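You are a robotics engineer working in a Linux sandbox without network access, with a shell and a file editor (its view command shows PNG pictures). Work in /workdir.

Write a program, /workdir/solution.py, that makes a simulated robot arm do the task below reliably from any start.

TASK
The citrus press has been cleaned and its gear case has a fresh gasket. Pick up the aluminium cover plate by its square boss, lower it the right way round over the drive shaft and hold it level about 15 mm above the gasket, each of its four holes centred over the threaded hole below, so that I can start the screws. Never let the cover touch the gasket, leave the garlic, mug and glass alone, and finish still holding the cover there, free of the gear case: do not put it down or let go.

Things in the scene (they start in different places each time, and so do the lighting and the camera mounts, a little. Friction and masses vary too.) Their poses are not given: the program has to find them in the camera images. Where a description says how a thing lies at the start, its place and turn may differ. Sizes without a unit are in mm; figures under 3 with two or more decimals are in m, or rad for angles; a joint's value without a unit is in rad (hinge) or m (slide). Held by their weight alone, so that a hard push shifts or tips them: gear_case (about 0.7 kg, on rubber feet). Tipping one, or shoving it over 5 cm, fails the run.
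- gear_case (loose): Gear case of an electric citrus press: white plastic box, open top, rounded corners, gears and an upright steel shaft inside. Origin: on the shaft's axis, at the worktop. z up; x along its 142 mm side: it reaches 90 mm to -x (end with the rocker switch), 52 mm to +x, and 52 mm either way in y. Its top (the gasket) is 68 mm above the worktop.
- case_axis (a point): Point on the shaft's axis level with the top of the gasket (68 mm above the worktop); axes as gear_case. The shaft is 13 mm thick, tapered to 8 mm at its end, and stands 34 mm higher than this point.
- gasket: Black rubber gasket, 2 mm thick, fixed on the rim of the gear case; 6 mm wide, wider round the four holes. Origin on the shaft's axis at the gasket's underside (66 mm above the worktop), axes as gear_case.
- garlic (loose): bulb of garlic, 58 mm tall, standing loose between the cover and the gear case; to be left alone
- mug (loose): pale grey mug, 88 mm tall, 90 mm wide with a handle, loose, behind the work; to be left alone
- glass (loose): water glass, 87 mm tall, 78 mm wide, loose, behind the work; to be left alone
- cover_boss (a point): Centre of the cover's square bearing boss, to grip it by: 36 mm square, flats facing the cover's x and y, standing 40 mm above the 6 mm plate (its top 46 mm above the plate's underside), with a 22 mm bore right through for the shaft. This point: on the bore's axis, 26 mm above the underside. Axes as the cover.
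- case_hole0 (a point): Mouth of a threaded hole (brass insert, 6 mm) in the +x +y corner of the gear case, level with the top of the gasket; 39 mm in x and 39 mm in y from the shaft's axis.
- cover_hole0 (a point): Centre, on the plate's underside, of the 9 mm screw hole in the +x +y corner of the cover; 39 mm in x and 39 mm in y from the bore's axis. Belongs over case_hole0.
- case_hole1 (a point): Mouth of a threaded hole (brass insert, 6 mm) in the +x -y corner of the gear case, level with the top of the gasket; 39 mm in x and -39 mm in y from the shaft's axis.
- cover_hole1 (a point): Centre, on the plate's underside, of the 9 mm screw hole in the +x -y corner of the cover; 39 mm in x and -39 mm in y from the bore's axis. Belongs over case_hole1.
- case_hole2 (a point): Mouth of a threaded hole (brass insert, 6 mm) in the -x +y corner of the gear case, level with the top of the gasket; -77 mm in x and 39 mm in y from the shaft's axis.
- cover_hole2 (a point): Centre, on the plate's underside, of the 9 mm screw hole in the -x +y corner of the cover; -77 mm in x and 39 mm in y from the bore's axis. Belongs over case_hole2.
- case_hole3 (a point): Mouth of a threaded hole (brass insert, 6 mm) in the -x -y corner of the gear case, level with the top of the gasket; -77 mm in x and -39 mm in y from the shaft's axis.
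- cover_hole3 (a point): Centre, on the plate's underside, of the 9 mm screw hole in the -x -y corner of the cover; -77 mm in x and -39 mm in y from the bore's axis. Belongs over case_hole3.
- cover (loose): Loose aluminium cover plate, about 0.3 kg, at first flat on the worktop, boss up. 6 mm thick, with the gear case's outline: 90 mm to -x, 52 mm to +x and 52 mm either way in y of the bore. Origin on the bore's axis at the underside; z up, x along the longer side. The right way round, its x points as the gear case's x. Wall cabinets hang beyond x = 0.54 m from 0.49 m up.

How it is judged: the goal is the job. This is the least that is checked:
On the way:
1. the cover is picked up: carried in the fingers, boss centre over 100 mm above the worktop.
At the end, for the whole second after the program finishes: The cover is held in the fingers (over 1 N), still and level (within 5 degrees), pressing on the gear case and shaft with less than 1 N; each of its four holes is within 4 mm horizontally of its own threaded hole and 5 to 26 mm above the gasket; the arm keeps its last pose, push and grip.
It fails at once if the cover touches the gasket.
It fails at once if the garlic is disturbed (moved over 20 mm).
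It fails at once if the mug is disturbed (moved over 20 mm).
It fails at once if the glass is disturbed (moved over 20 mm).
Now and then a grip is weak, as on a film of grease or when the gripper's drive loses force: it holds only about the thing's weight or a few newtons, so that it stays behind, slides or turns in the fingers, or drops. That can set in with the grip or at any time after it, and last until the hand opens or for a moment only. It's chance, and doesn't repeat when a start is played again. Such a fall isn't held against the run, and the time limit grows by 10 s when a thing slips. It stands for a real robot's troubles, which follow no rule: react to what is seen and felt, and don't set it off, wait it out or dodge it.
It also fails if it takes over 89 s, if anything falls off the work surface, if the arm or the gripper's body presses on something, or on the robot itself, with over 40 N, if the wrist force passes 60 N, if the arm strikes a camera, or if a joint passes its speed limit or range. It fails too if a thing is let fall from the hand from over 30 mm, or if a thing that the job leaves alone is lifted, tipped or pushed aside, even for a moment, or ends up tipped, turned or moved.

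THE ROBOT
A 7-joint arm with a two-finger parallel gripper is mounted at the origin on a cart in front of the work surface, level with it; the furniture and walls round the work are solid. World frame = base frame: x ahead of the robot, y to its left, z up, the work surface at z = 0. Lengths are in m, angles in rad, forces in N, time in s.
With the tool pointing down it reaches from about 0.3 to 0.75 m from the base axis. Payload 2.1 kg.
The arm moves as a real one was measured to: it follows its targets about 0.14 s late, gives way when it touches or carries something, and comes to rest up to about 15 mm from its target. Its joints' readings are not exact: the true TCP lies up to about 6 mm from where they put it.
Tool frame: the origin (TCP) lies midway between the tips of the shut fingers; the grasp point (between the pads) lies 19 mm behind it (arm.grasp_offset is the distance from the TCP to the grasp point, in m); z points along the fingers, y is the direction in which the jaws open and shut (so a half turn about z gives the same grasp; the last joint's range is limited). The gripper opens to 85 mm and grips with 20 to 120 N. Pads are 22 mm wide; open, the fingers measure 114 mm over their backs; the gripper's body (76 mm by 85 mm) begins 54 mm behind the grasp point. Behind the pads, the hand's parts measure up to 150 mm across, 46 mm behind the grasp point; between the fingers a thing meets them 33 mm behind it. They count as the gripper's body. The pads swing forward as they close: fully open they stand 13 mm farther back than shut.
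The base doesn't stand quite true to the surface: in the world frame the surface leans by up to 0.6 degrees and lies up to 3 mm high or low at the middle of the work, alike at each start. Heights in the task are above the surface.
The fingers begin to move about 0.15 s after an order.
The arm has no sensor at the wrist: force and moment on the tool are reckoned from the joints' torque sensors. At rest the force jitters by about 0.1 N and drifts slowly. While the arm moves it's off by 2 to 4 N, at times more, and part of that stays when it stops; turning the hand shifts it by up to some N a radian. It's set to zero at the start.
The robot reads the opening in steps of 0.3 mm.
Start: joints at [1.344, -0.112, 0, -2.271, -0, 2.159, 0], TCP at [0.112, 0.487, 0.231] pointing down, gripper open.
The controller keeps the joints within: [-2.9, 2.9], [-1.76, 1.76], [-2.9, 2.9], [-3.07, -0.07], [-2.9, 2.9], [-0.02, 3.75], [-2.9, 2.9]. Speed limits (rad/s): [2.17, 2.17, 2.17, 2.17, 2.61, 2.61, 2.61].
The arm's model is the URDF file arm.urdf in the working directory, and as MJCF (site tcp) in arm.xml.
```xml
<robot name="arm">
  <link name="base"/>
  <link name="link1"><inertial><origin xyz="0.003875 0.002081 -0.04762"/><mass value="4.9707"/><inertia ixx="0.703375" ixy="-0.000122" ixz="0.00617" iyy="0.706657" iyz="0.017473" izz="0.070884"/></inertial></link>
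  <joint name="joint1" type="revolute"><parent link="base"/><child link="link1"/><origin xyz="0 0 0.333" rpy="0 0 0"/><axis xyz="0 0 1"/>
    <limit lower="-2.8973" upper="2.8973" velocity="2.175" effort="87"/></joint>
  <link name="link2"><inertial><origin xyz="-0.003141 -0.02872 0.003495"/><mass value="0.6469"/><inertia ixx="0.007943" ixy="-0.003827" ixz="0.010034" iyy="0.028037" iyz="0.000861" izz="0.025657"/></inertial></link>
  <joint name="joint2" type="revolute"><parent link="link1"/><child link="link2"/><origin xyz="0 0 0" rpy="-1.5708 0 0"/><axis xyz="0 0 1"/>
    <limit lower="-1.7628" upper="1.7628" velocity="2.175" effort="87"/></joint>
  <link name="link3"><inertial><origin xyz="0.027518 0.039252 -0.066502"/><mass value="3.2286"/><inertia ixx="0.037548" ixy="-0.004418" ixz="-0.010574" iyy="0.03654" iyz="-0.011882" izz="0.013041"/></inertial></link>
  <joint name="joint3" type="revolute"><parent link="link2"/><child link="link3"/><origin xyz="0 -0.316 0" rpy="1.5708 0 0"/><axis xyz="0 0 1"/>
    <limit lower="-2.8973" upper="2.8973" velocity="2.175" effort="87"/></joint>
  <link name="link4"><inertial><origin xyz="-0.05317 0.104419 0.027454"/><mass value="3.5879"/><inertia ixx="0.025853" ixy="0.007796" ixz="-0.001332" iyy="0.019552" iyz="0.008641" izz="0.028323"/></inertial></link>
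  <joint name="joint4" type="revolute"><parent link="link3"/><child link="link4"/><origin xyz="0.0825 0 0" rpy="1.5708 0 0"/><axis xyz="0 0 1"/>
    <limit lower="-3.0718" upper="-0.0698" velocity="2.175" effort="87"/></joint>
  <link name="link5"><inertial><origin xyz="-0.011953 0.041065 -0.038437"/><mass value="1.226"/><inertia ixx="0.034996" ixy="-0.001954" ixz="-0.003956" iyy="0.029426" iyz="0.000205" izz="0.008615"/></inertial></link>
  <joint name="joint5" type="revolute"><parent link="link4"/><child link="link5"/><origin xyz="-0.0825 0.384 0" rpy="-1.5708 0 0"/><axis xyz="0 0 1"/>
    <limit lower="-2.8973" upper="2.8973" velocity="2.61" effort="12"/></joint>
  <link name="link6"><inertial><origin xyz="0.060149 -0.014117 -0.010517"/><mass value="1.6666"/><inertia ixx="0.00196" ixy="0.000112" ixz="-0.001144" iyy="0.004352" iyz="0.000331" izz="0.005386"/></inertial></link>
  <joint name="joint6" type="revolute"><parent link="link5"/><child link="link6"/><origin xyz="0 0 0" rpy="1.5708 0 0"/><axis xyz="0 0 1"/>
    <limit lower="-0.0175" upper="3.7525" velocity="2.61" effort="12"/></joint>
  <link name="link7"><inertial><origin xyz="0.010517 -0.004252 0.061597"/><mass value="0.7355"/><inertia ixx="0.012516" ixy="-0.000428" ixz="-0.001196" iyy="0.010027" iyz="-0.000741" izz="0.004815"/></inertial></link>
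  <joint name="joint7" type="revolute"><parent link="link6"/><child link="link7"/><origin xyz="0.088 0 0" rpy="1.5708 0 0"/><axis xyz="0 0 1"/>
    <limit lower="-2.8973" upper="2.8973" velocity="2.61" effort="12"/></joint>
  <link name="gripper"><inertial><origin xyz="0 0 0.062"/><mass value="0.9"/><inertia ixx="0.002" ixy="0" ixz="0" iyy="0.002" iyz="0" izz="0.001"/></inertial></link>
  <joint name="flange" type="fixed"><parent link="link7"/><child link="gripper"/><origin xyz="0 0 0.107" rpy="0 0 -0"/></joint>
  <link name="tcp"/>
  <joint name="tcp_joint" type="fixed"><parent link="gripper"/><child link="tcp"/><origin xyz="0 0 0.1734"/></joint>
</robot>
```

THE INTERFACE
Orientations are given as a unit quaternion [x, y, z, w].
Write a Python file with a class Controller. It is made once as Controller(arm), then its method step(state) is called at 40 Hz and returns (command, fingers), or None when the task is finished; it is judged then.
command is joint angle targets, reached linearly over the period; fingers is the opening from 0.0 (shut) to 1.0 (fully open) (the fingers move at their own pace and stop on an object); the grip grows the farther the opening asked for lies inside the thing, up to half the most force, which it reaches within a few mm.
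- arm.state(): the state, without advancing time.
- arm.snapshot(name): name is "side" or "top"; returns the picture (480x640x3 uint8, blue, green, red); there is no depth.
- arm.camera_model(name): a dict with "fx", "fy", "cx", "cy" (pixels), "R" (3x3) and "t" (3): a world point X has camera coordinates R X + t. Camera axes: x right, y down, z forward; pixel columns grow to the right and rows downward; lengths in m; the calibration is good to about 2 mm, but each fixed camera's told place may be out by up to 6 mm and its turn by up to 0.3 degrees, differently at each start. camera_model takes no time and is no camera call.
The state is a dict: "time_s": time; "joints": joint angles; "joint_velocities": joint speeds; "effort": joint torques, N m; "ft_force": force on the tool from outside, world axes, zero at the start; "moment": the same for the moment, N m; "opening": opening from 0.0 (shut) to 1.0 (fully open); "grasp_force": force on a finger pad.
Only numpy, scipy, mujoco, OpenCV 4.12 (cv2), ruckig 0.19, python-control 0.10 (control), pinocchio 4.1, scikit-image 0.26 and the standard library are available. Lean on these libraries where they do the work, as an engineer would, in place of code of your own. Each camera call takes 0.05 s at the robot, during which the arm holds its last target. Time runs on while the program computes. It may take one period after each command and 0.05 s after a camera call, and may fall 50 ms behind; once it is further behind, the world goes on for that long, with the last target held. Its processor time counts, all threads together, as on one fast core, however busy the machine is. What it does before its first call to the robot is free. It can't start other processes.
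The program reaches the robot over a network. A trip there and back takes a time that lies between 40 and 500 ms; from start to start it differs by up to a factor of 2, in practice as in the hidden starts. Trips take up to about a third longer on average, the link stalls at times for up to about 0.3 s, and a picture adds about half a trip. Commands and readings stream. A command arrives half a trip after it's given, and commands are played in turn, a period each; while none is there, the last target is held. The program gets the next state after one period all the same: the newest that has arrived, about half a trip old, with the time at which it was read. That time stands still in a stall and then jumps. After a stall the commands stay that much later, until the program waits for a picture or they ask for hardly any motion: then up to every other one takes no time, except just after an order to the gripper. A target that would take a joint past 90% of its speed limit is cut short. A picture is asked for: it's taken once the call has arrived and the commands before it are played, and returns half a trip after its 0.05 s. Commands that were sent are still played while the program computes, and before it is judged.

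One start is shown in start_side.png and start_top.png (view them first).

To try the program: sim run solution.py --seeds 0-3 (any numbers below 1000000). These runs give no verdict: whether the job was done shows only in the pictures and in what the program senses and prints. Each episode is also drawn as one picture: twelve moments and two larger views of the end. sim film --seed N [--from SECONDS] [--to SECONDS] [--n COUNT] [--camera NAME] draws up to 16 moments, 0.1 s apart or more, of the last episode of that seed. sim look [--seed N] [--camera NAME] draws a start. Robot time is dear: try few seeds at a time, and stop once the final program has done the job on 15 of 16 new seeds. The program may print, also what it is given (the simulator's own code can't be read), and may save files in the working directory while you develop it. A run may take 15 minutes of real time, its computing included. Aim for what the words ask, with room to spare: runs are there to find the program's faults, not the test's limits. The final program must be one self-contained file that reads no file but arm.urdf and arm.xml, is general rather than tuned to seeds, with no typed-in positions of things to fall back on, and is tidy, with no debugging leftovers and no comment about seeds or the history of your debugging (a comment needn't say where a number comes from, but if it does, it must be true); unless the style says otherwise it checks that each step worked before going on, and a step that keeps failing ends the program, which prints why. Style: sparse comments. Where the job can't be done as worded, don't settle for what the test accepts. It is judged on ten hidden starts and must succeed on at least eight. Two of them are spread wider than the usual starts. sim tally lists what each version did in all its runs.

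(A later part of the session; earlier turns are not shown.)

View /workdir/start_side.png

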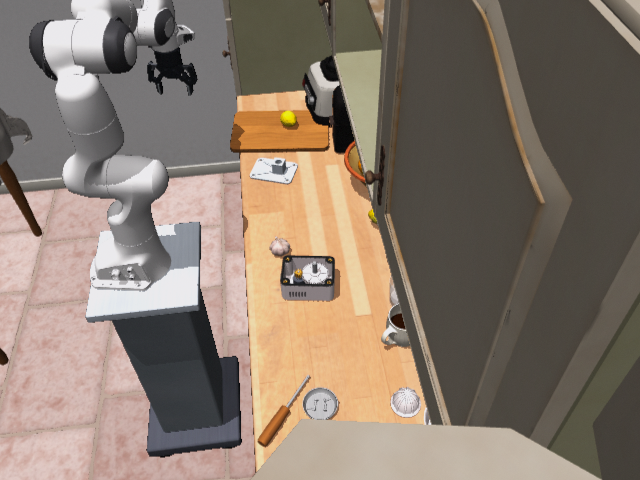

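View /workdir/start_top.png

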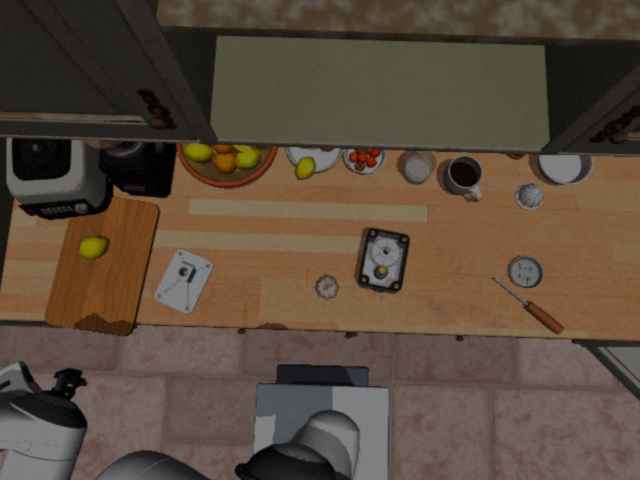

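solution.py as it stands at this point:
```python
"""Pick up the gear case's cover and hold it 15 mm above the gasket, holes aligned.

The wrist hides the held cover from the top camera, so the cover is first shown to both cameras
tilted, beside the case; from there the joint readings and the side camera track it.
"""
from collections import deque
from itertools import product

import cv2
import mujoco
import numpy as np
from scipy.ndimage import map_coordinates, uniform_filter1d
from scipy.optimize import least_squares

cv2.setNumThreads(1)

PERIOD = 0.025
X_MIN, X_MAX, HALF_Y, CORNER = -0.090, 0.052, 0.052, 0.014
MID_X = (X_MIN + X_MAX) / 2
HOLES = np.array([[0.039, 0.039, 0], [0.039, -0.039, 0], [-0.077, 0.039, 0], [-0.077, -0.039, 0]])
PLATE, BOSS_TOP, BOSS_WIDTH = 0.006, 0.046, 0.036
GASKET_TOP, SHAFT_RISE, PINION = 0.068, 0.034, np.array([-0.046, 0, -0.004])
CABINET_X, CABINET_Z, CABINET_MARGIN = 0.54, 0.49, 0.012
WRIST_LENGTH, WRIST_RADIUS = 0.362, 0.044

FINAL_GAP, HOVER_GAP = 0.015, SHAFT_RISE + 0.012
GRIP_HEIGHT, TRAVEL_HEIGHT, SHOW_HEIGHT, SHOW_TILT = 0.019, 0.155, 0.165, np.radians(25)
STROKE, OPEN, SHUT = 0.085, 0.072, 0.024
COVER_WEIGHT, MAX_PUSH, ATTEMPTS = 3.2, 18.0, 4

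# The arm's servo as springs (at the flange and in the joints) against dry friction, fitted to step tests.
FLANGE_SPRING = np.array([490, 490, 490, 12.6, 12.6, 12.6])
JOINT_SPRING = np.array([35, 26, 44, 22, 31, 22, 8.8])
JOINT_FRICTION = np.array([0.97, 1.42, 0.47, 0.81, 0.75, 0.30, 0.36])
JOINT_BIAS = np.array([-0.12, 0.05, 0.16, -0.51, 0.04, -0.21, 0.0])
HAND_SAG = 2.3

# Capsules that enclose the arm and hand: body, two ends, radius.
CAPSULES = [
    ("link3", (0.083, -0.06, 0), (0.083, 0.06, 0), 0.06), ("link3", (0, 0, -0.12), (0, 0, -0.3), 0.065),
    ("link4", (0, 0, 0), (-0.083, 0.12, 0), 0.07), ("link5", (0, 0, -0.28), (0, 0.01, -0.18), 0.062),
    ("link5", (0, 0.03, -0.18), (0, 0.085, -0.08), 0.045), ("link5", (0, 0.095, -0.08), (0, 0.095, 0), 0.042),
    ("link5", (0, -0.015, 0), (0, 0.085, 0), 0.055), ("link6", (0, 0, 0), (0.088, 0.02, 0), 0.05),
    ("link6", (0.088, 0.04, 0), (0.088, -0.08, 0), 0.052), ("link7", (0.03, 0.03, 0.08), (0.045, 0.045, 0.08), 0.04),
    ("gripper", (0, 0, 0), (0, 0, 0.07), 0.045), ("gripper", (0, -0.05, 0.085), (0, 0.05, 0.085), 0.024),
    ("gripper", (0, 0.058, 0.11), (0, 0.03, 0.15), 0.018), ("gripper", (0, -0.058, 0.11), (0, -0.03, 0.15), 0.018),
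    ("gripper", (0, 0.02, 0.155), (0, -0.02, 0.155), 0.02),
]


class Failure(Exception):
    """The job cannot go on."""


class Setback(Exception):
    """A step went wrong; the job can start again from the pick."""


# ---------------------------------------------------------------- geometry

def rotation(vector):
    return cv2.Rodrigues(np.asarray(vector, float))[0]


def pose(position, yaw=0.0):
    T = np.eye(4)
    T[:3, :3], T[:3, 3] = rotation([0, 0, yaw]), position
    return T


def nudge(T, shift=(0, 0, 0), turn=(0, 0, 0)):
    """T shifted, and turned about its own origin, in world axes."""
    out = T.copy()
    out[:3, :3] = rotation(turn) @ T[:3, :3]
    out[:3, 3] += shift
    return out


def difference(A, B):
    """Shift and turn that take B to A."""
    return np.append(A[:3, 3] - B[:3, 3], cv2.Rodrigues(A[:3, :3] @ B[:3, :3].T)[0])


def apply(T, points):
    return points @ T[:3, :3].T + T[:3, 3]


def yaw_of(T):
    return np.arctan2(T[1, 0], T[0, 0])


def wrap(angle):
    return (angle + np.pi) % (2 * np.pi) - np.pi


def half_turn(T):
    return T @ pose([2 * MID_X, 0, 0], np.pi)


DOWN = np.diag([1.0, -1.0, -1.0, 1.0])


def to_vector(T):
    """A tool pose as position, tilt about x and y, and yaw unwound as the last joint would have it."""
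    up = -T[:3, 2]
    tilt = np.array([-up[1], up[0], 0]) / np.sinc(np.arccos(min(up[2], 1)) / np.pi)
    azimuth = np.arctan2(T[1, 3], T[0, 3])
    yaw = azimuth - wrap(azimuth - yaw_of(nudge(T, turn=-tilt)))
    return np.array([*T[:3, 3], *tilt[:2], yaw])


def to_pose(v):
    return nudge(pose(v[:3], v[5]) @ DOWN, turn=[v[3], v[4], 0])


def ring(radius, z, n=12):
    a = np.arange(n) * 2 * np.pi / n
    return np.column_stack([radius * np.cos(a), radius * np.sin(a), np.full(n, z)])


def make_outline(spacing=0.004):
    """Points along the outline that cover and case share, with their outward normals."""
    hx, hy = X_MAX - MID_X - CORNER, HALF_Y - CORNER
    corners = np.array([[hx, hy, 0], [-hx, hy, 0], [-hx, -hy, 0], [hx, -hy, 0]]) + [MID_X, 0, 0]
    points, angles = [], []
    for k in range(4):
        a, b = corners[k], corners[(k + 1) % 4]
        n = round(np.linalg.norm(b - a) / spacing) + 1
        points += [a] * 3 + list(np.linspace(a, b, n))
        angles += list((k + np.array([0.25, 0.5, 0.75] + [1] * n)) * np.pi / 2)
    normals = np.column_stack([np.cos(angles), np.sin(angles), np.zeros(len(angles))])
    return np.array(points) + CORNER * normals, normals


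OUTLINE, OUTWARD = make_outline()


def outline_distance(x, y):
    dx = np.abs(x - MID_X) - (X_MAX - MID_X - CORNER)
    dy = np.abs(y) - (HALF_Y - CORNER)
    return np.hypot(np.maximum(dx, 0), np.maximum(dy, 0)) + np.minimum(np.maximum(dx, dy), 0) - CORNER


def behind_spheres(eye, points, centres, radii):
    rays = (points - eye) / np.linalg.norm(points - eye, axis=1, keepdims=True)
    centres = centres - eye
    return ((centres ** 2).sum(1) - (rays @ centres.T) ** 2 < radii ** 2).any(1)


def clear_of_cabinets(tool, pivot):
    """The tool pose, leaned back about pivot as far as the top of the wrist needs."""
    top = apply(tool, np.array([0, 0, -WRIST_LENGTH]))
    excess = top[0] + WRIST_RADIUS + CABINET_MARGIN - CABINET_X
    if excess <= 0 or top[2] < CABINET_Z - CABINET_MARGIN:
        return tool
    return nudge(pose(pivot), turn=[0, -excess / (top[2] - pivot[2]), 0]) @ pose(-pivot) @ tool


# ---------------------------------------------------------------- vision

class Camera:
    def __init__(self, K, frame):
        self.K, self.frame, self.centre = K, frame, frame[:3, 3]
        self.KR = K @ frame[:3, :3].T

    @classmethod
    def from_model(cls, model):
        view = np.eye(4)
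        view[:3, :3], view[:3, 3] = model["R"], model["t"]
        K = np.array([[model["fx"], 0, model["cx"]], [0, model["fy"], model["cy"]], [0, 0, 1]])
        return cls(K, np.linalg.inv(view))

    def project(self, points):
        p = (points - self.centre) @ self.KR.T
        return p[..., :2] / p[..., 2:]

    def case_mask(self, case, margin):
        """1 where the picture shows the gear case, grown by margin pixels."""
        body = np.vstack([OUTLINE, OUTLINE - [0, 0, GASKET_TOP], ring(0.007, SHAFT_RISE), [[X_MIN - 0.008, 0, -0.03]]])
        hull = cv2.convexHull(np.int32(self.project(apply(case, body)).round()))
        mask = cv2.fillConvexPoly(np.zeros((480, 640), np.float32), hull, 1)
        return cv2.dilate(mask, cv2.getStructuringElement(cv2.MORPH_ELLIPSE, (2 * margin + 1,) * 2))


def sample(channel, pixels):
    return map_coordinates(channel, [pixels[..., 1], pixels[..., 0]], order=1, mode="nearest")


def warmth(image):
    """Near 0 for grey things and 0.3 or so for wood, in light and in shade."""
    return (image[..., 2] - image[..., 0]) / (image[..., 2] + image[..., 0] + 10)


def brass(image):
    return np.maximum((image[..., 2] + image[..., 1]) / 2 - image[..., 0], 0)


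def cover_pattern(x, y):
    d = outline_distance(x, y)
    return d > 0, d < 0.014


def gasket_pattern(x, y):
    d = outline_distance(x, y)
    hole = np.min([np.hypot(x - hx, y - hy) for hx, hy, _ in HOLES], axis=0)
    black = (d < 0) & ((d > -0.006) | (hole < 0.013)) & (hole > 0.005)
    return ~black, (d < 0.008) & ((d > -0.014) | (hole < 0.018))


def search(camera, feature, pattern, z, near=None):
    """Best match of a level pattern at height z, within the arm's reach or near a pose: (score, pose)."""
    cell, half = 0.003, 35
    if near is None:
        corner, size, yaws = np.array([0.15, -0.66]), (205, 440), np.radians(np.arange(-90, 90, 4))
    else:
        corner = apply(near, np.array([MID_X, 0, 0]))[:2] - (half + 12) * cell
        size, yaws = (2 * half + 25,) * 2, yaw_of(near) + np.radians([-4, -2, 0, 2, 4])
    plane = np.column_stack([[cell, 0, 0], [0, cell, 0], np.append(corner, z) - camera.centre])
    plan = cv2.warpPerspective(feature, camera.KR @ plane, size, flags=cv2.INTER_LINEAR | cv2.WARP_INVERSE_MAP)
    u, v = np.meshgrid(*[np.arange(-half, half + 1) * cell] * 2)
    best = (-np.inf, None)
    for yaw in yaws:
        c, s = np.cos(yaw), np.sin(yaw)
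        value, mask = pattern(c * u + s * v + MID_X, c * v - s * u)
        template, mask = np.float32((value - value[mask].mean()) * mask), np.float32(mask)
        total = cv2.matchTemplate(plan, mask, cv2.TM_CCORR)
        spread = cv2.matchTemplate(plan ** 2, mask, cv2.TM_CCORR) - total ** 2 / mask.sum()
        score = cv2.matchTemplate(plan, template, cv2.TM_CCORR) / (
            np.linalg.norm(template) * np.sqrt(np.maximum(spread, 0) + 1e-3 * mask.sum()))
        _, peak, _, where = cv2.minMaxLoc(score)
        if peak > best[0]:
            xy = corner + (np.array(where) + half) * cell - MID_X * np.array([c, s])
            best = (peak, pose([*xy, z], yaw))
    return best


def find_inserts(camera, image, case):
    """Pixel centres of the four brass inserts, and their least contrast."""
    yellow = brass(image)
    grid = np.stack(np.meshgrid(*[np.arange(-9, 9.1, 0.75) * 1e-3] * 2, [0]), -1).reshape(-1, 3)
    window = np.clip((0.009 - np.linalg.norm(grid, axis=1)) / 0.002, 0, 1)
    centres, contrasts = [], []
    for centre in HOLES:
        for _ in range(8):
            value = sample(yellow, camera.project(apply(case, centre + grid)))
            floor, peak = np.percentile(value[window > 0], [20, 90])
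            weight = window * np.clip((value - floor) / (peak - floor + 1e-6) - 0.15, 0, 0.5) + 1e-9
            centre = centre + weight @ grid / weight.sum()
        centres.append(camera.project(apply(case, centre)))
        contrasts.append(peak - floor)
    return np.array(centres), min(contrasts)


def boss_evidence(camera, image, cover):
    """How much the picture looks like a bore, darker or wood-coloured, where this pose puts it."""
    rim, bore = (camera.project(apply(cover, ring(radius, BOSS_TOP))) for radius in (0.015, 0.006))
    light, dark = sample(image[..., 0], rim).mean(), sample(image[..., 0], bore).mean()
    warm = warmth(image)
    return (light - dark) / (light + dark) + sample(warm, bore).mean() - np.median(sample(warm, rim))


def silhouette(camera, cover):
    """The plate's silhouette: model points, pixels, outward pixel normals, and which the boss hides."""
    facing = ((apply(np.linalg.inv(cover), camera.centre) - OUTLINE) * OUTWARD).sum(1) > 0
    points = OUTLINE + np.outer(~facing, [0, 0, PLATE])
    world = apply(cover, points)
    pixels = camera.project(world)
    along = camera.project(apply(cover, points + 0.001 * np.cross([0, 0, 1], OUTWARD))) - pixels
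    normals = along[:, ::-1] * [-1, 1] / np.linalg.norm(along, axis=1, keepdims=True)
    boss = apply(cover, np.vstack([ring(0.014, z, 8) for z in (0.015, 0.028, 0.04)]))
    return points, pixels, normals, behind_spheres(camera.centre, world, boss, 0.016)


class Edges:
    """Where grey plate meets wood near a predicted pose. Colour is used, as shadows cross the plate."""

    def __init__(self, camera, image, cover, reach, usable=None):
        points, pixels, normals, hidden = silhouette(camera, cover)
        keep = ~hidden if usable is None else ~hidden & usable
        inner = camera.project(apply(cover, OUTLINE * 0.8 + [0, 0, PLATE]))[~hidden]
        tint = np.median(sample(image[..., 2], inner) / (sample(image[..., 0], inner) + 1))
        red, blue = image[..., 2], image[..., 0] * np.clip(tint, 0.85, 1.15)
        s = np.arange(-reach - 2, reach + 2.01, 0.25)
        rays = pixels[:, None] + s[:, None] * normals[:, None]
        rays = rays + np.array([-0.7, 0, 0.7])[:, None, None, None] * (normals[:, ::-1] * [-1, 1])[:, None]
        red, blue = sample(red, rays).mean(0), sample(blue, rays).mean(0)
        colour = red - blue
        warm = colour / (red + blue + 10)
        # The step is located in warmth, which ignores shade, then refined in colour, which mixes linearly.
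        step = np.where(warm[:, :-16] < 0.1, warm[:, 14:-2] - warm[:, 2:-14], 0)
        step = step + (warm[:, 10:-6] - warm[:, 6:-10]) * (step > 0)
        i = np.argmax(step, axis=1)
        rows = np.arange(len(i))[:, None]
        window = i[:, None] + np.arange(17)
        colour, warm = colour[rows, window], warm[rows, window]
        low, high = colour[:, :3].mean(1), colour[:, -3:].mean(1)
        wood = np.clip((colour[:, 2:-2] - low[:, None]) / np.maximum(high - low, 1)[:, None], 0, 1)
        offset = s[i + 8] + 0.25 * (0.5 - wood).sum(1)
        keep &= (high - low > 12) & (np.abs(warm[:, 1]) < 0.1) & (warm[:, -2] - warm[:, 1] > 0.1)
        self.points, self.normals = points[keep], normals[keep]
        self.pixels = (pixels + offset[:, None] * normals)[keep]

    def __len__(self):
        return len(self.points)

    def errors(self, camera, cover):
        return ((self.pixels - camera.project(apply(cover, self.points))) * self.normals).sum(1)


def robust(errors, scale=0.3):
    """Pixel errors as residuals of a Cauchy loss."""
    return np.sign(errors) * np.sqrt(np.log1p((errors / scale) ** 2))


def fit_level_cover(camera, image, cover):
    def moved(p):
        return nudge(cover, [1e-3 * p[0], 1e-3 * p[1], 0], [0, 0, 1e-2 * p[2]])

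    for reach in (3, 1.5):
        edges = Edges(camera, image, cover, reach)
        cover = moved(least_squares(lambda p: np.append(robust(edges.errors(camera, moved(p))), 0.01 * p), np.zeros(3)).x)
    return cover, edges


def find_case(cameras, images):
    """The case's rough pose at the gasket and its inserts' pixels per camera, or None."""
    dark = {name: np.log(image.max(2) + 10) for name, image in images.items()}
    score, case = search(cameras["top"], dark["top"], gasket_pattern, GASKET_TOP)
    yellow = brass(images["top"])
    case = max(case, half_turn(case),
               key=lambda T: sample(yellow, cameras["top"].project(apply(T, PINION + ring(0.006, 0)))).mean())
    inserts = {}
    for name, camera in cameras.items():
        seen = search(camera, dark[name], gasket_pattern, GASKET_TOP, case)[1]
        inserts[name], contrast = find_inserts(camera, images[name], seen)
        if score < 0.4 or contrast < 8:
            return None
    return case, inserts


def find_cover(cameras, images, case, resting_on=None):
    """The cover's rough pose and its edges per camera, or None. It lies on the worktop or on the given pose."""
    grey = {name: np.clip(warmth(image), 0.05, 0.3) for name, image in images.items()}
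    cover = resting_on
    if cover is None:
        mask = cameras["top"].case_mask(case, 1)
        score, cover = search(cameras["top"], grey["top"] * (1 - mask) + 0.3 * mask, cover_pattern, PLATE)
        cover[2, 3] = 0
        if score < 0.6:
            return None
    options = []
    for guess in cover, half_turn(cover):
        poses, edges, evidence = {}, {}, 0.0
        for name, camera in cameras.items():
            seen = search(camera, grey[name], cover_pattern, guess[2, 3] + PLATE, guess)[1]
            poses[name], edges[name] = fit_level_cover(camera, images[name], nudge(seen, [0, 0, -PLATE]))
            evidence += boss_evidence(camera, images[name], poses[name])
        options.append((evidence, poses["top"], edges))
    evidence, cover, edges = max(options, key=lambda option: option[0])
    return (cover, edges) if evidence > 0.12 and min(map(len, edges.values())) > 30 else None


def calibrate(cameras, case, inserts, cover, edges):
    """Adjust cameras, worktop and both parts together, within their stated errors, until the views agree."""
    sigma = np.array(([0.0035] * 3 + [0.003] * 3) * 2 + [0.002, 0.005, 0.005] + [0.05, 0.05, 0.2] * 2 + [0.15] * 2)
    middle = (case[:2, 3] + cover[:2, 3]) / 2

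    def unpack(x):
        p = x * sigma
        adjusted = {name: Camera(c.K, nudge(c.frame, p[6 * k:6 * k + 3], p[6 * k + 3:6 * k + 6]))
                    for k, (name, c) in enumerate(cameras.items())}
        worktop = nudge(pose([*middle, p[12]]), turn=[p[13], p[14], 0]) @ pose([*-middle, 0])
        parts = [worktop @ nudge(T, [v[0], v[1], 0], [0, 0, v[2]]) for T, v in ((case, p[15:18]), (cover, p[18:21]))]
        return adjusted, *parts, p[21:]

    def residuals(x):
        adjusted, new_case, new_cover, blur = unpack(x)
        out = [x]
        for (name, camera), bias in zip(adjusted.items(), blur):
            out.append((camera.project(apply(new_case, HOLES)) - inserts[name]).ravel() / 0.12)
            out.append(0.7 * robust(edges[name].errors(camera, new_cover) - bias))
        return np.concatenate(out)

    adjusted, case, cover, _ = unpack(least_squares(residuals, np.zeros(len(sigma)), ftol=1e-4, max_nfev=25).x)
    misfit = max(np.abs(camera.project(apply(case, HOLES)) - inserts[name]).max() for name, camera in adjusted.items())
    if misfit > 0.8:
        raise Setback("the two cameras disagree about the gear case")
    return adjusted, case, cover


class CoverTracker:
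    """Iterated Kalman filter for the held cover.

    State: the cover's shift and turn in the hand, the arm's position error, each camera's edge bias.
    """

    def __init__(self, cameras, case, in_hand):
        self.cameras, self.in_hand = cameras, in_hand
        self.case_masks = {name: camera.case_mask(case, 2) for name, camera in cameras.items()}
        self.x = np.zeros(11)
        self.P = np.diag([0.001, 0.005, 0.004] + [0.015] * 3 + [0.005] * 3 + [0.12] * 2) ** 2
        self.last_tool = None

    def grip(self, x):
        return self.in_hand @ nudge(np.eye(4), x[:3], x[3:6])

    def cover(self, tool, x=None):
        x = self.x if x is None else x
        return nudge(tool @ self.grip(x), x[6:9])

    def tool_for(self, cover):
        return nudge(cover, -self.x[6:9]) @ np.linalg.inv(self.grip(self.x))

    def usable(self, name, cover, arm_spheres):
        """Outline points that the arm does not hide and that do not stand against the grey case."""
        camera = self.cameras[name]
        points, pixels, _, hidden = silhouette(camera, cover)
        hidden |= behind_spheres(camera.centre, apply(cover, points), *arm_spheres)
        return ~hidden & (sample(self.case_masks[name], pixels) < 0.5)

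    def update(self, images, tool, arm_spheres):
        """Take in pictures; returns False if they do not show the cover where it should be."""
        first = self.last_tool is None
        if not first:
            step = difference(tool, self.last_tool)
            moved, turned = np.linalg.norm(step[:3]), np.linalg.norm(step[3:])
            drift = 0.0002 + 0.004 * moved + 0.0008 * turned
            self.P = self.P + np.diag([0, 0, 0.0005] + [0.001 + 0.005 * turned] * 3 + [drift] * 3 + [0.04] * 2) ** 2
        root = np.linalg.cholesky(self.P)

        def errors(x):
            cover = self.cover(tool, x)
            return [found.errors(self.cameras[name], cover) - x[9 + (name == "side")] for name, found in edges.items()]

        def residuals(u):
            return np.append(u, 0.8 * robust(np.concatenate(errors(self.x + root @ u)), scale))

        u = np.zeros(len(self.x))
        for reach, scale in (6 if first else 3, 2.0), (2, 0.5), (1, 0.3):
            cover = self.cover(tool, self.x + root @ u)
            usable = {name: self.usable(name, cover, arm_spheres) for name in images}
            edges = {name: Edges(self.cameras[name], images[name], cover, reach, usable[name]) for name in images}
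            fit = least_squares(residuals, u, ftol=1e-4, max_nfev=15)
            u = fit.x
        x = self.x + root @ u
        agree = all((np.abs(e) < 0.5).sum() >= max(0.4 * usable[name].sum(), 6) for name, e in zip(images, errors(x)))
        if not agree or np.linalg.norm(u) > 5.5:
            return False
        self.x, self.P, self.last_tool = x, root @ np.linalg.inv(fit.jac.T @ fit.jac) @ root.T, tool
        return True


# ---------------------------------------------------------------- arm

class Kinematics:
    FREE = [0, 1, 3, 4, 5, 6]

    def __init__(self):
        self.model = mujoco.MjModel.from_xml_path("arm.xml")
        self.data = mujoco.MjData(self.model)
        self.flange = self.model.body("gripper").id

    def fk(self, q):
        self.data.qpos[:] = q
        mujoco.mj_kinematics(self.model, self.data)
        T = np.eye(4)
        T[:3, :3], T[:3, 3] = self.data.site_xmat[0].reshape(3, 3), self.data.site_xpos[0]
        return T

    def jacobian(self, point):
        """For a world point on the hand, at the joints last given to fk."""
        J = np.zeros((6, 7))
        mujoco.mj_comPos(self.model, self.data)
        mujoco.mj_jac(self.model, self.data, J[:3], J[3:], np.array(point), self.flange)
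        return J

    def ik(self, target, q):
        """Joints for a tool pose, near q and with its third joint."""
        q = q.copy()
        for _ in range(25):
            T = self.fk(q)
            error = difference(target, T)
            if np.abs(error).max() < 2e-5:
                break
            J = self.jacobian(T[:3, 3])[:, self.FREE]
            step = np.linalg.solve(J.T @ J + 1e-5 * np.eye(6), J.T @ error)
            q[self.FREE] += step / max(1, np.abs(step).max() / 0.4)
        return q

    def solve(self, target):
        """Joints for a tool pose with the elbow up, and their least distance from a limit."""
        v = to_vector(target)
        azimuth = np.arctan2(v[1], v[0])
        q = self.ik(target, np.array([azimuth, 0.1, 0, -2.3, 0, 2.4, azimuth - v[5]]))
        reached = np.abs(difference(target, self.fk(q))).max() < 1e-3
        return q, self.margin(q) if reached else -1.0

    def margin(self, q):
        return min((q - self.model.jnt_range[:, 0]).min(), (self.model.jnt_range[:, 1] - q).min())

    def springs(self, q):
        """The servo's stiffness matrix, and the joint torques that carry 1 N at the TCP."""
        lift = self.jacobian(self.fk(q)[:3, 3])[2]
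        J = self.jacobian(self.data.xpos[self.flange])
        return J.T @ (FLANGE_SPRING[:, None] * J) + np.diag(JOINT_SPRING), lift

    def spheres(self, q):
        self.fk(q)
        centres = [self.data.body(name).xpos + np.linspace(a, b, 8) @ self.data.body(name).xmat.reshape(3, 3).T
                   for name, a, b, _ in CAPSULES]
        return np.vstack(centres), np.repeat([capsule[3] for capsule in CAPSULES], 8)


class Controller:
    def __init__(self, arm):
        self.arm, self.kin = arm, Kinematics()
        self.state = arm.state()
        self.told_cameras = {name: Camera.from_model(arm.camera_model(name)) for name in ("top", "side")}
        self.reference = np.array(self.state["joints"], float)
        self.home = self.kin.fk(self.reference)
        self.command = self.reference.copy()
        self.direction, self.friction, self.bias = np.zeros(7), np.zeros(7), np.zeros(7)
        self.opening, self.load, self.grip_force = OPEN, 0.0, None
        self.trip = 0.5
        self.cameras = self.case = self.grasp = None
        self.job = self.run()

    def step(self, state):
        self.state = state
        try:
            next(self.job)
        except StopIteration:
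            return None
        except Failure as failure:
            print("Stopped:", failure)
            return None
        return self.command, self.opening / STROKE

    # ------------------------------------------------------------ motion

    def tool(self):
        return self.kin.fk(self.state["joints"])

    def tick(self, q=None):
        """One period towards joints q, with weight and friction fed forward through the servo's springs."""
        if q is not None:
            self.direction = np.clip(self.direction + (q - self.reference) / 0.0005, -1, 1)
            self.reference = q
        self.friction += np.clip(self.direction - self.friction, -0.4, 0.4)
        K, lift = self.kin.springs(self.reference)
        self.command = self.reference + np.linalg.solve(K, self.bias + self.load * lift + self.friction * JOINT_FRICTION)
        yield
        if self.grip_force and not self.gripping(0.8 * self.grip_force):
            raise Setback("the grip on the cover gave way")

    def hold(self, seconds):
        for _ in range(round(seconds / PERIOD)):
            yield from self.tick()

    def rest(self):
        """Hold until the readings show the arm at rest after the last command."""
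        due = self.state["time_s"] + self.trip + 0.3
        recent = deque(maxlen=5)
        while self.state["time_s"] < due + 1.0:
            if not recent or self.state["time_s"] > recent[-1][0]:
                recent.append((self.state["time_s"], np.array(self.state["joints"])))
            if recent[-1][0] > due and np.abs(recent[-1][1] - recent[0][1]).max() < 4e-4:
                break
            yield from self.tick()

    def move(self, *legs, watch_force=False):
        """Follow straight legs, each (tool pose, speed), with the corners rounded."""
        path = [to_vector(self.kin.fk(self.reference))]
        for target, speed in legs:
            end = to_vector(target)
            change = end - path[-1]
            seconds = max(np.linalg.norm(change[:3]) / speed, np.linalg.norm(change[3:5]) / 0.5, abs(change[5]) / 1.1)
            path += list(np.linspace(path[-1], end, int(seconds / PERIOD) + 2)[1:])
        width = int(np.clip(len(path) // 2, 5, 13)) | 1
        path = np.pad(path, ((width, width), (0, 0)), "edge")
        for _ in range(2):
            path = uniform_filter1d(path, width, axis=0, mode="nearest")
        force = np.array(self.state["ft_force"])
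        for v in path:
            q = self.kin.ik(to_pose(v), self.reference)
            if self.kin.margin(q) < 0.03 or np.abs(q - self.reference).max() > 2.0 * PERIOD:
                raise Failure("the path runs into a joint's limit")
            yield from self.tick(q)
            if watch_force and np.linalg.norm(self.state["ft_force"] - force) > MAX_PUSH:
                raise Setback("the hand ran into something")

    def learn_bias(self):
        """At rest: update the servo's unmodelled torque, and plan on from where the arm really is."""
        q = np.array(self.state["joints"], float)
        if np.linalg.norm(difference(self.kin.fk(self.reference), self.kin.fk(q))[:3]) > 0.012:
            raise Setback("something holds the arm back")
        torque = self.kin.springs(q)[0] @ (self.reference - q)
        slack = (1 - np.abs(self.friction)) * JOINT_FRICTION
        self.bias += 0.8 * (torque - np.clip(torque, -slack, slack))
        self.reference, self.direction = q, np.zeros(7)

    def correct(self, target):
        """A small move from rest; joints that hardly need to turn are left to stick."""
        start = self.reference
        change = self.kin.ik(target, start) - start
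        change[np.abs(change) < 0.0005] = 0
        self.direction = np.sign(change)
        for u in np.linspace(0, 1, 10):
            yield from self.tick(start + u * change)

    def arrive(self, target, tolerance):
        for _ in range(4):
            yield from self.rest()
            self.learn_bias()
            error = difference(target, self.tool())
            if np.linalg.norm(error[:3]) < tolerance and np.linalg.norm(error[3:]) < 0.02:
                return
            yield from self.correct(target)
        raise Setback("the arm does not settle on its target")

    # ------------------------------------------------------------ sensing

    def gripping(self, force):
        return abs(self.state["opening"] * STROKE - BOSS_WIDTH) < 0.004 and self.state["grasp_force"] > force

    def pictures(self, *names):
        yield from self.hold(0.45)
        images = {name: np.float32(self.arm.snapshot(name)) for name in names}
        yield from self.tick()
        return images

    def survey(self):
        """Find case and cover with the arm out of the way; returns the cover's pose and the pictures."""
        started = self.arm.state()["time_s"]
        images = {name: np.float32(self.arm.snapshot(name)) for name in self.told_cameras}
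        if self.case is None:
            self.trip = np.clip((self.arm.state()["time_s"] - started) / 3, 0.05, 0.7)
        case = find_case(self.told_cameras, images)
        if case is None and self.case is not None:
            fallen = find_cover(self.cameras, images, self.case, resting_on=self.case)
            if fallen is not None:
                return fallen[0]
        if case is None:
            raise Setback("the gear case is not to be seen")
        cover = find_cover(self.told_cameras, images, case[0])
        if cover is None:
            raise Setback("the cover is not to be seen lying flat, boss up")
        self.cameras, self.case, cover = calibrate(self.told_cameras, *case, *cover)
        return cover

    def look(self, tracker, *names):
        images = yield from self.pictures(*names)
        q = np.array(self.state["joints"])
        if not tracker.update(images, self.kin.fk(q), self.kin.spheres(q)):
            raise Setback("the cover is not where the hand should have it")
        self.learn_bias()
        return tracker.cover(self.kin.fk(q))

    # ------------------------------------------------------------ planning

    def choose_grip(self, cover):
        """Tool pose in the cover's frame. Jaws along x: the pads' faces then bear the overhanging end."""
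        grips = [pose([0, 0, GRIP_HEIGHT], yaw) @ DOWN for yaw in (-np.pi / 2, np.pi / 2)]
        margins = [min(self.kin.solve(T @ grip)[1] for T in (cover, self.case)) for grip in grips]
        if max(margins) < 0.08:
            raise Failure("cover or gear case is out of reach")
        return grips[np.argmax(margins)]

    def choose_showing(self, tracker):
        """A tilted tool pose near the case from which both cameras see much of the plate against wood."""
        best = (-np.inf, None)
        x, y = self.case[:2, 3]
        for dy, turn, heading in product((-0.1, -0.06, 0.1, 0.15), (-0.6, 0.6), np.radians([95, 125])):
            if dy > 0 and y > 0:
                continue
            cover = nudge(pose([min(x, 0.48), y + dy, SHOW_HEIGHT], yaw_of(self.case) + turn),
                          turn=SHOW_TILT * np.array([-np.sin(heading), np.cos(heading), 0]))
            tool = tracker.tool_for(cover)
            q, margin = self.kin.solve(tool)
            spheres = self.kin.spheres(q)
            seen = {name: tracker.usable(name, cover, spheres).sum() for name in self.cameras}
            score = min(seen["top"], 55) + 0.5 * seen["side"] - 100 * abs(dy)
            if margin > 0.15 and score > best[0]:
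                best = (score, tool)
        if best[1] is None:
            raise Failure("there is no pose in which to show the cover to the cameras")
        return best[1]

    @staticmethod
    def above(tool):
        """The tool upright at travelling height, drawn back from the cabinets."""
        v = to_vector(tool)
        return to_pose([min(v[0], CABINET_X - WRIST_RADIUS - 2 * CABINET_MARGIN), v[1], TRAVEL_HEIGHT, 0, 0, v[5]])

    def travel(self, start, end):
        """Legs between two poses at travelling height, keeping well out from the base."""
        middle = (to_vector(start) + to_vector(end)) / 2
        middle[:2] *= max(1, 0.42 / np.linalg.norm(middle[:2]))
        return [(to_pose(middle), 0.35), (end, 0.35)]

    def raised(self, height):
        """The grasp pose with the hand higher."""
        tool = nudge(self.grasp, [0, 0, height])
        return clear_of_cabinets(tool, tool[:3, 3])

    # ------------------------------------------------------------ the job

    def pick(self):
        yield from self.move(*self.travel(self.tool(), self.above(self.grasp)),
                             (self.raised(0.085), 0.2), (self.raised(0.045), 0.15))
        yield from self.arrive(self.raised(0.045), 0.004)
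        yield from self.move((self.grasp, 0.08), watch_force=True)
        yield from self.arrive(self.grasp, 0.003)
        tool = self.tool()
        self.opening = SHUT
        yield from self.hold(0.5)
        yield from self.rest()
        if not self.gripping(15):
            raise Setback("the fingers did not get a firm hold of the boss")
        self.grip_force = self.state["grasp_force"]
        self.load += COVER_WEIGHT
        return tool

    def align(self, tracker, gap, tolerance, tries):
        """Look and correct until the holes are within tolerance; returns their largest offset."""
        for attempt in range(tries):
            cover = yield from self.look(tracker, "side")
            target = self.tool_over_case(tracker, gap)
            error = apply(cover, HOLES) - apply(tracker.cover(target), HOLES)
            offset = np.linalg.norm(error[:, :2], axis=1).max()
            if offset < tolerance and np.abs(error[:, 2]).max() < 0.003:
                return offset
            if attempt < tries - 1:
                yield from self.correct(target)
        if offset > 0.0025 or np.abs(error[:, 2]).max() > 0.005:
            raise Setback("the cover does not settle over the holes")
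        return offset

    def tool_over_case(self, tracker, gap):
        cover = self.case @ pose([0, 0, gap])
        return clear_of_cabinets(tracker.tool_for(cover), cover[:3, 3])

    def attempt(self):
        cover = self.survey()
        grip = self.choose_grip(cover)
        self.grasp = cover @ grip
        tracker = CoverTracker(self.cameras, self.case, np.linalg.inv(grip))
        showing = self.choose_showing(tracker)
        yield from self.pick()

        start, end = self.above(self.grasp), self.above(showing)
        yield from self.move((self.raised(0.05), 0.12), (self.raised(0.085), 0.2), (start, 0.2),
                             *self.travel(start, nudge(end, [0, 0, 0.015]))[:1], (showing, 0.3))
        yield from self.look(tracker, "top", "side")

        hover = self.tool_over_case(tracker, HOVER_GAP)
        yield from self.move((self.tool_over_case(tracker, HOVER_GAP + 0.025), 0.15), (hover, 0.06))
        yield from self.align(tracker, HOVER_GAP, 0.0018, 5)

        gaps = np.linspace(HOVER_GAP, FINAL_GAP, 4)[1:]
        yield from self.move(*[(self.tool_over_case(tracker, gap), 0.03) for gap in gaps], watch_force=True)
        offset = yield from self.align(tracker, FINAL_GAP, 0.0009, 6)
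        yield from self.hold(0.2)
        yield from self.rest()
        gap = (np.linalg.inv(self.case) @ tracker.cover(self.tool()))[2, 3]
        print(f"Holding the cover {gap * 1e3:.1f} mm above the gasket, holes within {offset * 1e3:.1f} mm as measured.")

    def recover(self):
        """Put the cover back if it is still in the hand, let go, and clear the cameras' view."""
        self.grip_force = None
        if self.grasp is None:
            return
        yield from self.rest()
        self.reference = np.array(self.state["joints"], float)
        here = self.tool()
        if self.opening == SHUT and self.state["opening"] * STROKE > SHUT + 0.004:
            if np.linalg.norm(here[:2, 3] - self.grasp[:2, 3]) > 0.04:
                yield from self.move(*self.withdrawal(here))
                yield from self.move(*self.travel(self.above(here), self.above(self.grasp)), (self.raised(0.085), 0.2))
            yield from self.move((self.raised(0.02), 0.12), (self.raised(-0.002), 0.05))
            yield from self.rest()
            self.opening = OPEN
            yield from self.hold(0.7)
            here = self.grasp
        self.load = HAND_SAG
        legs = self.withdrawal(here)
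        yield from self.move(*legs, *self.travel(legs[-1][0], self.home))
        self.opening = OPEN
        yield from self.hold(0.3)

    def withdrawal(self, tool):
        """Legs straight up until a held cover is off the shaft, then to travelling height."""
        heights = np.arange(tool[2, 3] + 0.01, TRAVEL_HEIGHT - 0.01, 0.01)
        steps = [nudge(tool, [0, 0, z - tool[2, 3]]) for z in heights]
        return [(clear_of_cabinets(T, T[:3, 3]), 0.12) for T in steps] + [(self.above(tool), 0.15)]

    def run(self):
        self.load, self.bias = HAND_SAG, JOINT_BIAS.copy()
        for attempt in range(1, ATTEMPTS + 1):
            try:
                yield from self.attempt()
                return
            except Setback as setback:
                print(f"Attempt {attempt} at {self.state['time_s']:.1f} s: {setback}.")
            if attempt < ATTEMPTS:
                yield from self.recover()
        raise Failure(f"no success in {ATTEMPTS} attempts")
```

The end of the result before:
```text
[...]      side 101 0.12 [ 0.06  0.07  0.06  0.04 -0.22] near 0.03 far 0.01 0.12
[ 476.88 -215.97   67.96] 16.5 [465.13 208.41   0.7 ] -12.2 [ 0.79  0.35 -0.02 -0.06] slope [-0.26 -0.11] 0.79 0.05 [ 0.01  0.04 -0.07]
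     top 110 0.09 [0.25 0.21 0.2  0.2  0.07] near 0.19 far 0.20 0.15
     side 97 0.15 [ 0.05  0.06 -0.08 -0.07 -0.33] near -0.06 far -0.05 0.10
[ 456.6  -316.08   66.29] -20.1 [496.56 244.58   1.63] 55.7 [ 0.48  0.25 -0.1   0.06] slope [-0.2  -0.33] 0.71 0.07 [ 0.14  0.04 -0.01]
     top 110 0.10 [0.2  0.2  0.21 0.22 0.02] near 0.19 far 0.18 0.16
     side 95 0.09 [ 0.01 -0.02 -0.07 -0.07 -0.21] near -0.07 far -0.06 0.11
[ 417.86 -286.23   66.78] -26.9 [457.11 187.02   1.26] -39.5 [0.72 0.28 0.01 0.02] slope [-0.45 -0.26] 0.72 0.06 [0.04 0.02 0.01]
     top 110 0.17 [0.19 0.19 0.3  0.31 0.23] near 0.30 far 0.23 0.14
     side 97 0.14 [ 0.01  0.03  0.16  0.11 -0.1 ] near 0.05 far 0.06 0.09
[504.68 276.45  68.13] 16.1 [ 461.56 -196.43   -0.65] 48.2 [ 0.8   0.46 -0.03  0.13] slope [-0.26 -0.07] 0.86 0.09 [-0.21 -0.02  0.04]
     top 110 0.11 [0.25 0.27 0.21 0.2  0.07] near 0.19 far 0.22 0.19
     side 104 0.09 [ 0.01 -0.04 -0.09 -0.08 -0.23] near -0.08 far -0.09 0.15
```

```bash
cd /workdir; python - <<'E'
s=open('solution.py').read()
def rep(a,b):
    global s
    assert s.count(a)==1,a
    s=s.replace(a,b)
rep("0.052, 0.052, 0.014","0.052, 0.052, 0.015")
rep("""    def __init__(self, K, frame):
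        self.K, self.frame, self.centre = K, frame, frame[:3, 3]
""","""    def __init__(self, K, frame, edge_bias=0.0):
        self.K, self.frame, self.centre, self.edge_bias = K, frame, frame[:3, 3], edge_bias
""")
rep("* self.normals).sum(1)\n","* self.normals).sum(1) - camera.edge_bias\n")
rep("p[6 * k + 3:6 * k + 6]))","p[6 * k + 3:6 * k + 6]), p[21 + k])")
rep("*parts, p[21:]","*parts")
rep("new_cover, blur =","new_cover =")
rep("for (name, camera), bias in zip(adjusted.items(), blur):","for name, camera in adjusted.items():")
rep("new_cover) - bias))","new_cover)))")
rep("case, cover, _ = unpack","case, cover = unpack")
rep("[0.05, 0.05, 0.2] * 2 + [0.15] * 2","[0.05, 0.05, 0.2] * 2 + [0.2] * 2")
open('solution.py','w').write(s)
E
cat > dbg_tail.py <<'E'

import pickle, time
np.set_printoptions(precision=1,suppress=True,linewidth=190)
_C=Controller
class Controller(_C):
    def __init__(s,arm):
        s.log=[]; s.pics=[]; s.tr=None; s.nb=[]
        class A:
            def __getattr__(a,k): return getattr(arm,k)
            def snapshot(a,n):
                im=arm.snapshot(n); s.pics.append(dict(n=n,im=im,t=s.state['time_s'])); return im
        super().__init__(A())
    def step(s,st):
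        try: r=super().step(st)
        except Exception:
            s.save(); raise
        s.log.append((dict(st),s.reference.copy(),s.command.copy(),s.friction.copy(),s.bias.copy(),s.load))
        if r is None: s.save()
        return r
    def save(s):
        pickle.dump(dict(log=s.log,pics=s.pics,nb=s.nb,told={n:s.arm.camera_model(n) for n in ('top','side')},cams={n:(c.K,c.frame,c.edge_bias) for n,c in (s.cameras or {}).items()},case=s.case),open('data/r_%d.pkl'%time.time_ns(),'wb'))
        print('file',time.time_ns())
    def survey(s):
        c=super().survey(); print('t%.1f trip %.2f case'%(s.arm.state()['time_s'],s.trip),s.case[:3,3]*1e3,'%.0f cover'%np.degrees(yaw_of(s.case)),c[:3,3]*1e3,'%.0f'%np.degrees(yaw_of(c))); return c
    def learn_bias(s):
        s.nb.append(len(s.log)); e=difference(s.tool(),s.kin.fk(s.reference))*1e3
        if VERBOSE or s.tr is None: print('   t%.1f servo err'%s.state['time_s'],e,(s.state['joints']-s.reference)*1e3)
        super().learn_bias()
    def look(s,tr,*names):
        s.tr=tr; up=tr.update
        def u2(ims,tool,sph):
            before=tr.cover(tool); x0=tr.x.copy(); P0=tr.P.copy(); ok=up(ims,tool,sph); c=tr.cover(tool)
            for p in s.pics[-len(names):]: p.update(q=np.array(s.state['joints']),before=before,after=c,in_hand=tr.in_hand)
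            d=difference(c,s.case); o=[]
            for n in names:
                us=tr.usable(n,c,sph); E=Edges(tr.cameras[n],ims[n],c,1,us); e=E.errors(tr.cameras[n],c); o.append('%d/%d %.2f'%(len(E),us.sum(),e.std() if len(e) else 9))
            print('t%.1f'%s.state['time_s'],ok,'rel',d[:3]*1e3,np.degrees(d[3:]),'innov',difference(c,before)[:3]*1e3,np.degrees(difference(c,before)[3:]),'d',tr.x[:3]*1e3,o)
            return ok
        tr.update=u2
        try: return (yield from super().look(tr,*names))
        finally: tr.update=up
VERBOSE=True
E
cat solution.py dbg_tail.py > dbg.py; time sim run dbg.py --seeds 2-3
```

```text
seed 2: stopped at 89.00 s: out of time (89.0 s, 1.22 s of it while the program computed)
  peaks (forces smoothed over 0.04 s; joint_speed as a share of its limit): {'wrist_N': 8.02, 'joint_speed': 0.49}
  printed:
    t1.5 trip 0.38 case [ 498.5 -316.1   66.9] -23 cover [434.8 334.5   2.3] -40
       t4.5 servo err [ 1.9 -1.9 -2.2 -0.4  1.3  5.9] [ -3.5   6.1  -1.5   2.4   1.8   2.5 -12.3]
       t6.4 servo err [-0.2  0.6  0.8 -0.1  0.2 -6.5] [ 1.  -1.4 -0.   0.8 -0.1 -2.4  7.6]
    t12.6 True rel [-14.8 154.2  98. ] [-25.4   6.   34.8] innov [ 4.1  3.1 -0.5] [-0.2  0.6  0.8] d [0.2 1.1 0.3] ['43/43 0.20', '85/87 0.19']
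       t12.6 servo err [-0.4  1.2  0.5 -1.5 -0.4  2.3] [ 7.4 -2.9 -4.5 -2.4 -2.2 -1.   2. ]
    t16.1 True rel [-1.6  1.2 45.8] [ 0.1 -1.   0.3] innov [-1.2  0.4 -0.3] [-0.  0.  0.] d [ 0.1 -0.  -0.1] ['22/22 0.06']
       t16.1 servo err [-0.3  1.   0.1  1.6 -2.1  5.1] [-1.1 -2.6  1.5 -3.7  3.1  1.9 -7. ]
    t17.5 True rel [-0.2  0.5 46.5] [-0.  -1.1 -0.3] innov [0.1 0.2 0. ] [-0. -0. -0.] d [ 0.1  0.1 -0.3] ['22/22 0.07']
       t17.5 servo err [-0.2  0.4  0.6 -0.4 -0.3 -5.8] [ 0.  -2.2  0.5 -1.6 -0.6  0.   6.7]
    t20.4 False rel [ 0.6  1.1 15.3] [-0. -0. -0.] innov [0. 0. 0.] [0. 0. 0.] d [ 0.1  0.1 -0.3] ['0/0 9.00']
    Attempt 1 at 20.4 s: the cover is not where the hand should have it.
    t33.5 trip 0.38 case [ 498.7 -316.1   66.9] -23 cover [433.7 337.4   2. ] -39
       t36.4 servo err [ 2.3 -1.2 -2.7 -0.4  1.9  5. ] [ -6.2   8.9   1.7   5.5   0.7   1.7 -10.2]
       t38.4 servo err [-0.3  0.3  1.8 -0.5 -0.1 -6.2] [ 0.8 -4.2 -0.  -0.3 -1.  -4.1  8. ]
    t44.5 True rel [-14.1 153.8  97.3] [-25.3   6.   34.8] innov [ 4.2  2.7 -1. ] [-0.2  0.6  0.8] d [0.2 1.  0. ] ['43/43 0.22', '87/88 0.21']
       t44.5 servo err [ 0.4  1.1  0.2 -2.  -0.   2.3] [ 6.9 -0.1 -3.8  0.3 -2.8 -1.3  2.6]
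    t47.9 True rel [-1.4  1.5 45.6] [ 0.1 -1.1  0.3] innov [-1.2  0.6 -0.4] [-0.  -0.  -0.1] d [ 0.1 -0.1 -0.6] ['22/22 0.08']
       t47.9 servo err [-0.   1.   0.1  1.6 -2.1  5.6] [-1.2 -2.1  1.9 -3.1  3.1  1.7 -7.2]
    t49.3 True rel [ 0.2  0.9 46.6] [-0.  -1.2 -0.3] innov [0.  0.1 0. ] [ 0. -0.  0.] d [ 0.1 -0.1 -0.6] ['22/22 0.08']
       t49.3 servo err [ 0.4  1.2  0.6 -0.2 -0.4 -5.5] [ 1.  -2.1  1.1 -1.6 -0.6 -0.   8. ]
    t52.2 False rel [ 0.2  0.6 15.2] [ 0. -0. -0.] innov [0. 0. 0.] [0. 0. 0.] d [ 0.1 -0.1 -0.6] ['1/1 0.00']
    Attempt 2 at 52.2 s: the cover is not where the hand should have it.
    t65.2 trip 0.38 case [ 498.6 -316.    67. ] -23 cover [432.5 340.    2.2] -39
       t68.1 servo err [ 2.5 -1.3 -2.7  0.2  2.3  4.9] [-10.5   8.9   5.2   5.6   0.2   1.7 -10.5]
       t70.1 servo err [-0.4  0.2  1.1 -0.8  0.1 -6.2] [ 0.9 -2.7 -0.  -0.2 -1.1 -3.   8.1]
    t76.4 True rel [-13.9 153.9  98.3] [-25.4   5.9  34.8] innov [ 4.1  3.1 -0.6] [-0.1  0.5  0.8] d [0.2 1.1 0.2] ['44/44 0.22', '86/88 0.19']
       t76.4 servo err [ 0.5  0.9  0.9 -2.5 -0.3  2.1] [ 6.5 -1.  -3.3  1.  -2.7 -2.5  2.1]
    t79.7 True rel [-1.   1.3 46.1] [ 0.1 -1.1  0.3] innov [-1.1  0.6 -0.1] [-0.   0.1 -0. ] d [ 0.1  0.2 -0.3] ['22/22 0.09']
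       t79.7 servo err [ 0.3  0.9  0.3  1.5 -2.2  5.7] [-0.9 -1.7  1.6 -1.8  3.1  1.  -7.2]
    t81.1 True rel [-0.1  1.1 46.7] [ 0.  -1.1 -0.3] innov [ 0.  -0.   0.1] [0. 0. 0.] d [ 0.1  0.2 -0.3] ['22/22 0.08']
       t81.1 servo err [ 0.1  1.4  0.7  0.1  0.3 -5.6] [ 1.1 -2.8  1.1 -2.1 -0.7 -0.8  8.2]
    t82.5 True rel [ 0.6  1.6 46.2] [ 0.  -1.1  0.1] innov [0.  0.1 0.1] [ 0. -0.  0.] d [ 0.1  0.3 -0.3] ['21/21 0.09']
       t82.5 servo err [0.9 1.7 0.1 0.6 0.3 2.2] [ 2.  -0.4  1.1  0.   0.  -1.   1. ]
    t83.9 True rel [ 0.3  0.5 46.2] [ 0.  -1.2  0.1] innov [ 0.  0. -0.] [-0.  0. -0.] d [ 0.1  0.3 -0.3] ['21/21 0.08']
       t83.9 servo err [ 0.5  0.7  0.3  0.6 -0.7  1.2] [-2.4 -0.6  3.6 -0.  -0.1 -0.3 -0. ]
    t86.8 False rel [-0.3 -0.9 14.6] [ 0.  -0.1 -0.2] innov [0. 0. 0.] [0. 0. 0.] d [ 0.1  0.3 -0.3] ['0/0 9.00']
    Attempt 3 at 86.8 s: the cover is not where the hand should have it.
seed 3: ran (25.67 s, 0.46 s of it while the program computed)
  peaks (forces smoothed over 0.04 s; joint_speed as a share of its limit): {'wrist_N': 4.85, 'joint_speed': 0.38}
  printed:
    t1.8 trip 0.41 case [480.8 266.1  66.7] 5 cover [ 501.9 -347.     1.3] -39
       t7.0 servo err [-2.   2.1 -2.8 -3.3  3.7  2.3] [  8.7  -0.9  -6.5 -10.3  -3.3   8.2   3.1]
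       t8.1 servo err [ 1.8  0.1  2.6  2.5 -0.8  1.4] [ 1.  -0.9  0.   6.9  3.8 -8.6 -3.2]
       t10.3 servo err [ 0.1  0.3 -0.3  0.4 -0.8 -1.7] [-0.8  0.3  1.1 -0.8  0.4  1.4  1.6]
    t16.9 True rel [ -0.8 -61.4  93. ] [-24.3   6.8  34.9] innov [-0.9 -1.  -2.9] [0.2 1.2 0.8] d [-0.   0.4 -1.2] ['62/62 0.22', '42/42 0.13']
       t16.9 servo err [ 1.1 -0.3 -2.4 -2.7  4.1 -0. ] [-9.7  8.7  8.7  5.6 -1.6 -1.7 -0.8]
    t20.1 True rel [-0.2  0.1 46.8] [ 0.1 -0.1 -0.4] innov [-1.6  1.   0.2] [ 0.1  0.  -0.2] d [-0.3 -0.7 -2.7] ['36/36 0.23']
       t20.1 servo err [ 1.5 -1.1  0.6  0.3 -3.2 -2.2] [-2.6 -0.6 -0.   0.1 -2.   2.2  1. ]
    t23.0 True rel [ 0.4 -0.3 14.9] [ 0.1 -0.1 -0.1] innov [ 0.3 -0.9 -1.2] [ 0.  -0.1 -0. ] d [-0.2 -0.9 -2.7] ['13/13 0.18']
       t23.0 servo err [ 0.1  0.5  1.   1.3 -0.4 -0.5] [ 0.4 -1.6  0.   0.7  1.5 -1.2 -0.3]
    Holding the cover 14.9 mm above the gasket, holes within 0.6 mm as measured.
    file 1799220803320170933
seed 2 drawn, picture: /workdir/pics/film_18_2.png
seed 3 drawn, picture: /workdir/pics/film_18_3.png
2 run

real	3m54.190s
user	0m0.060s
sys	0m0.011s
```

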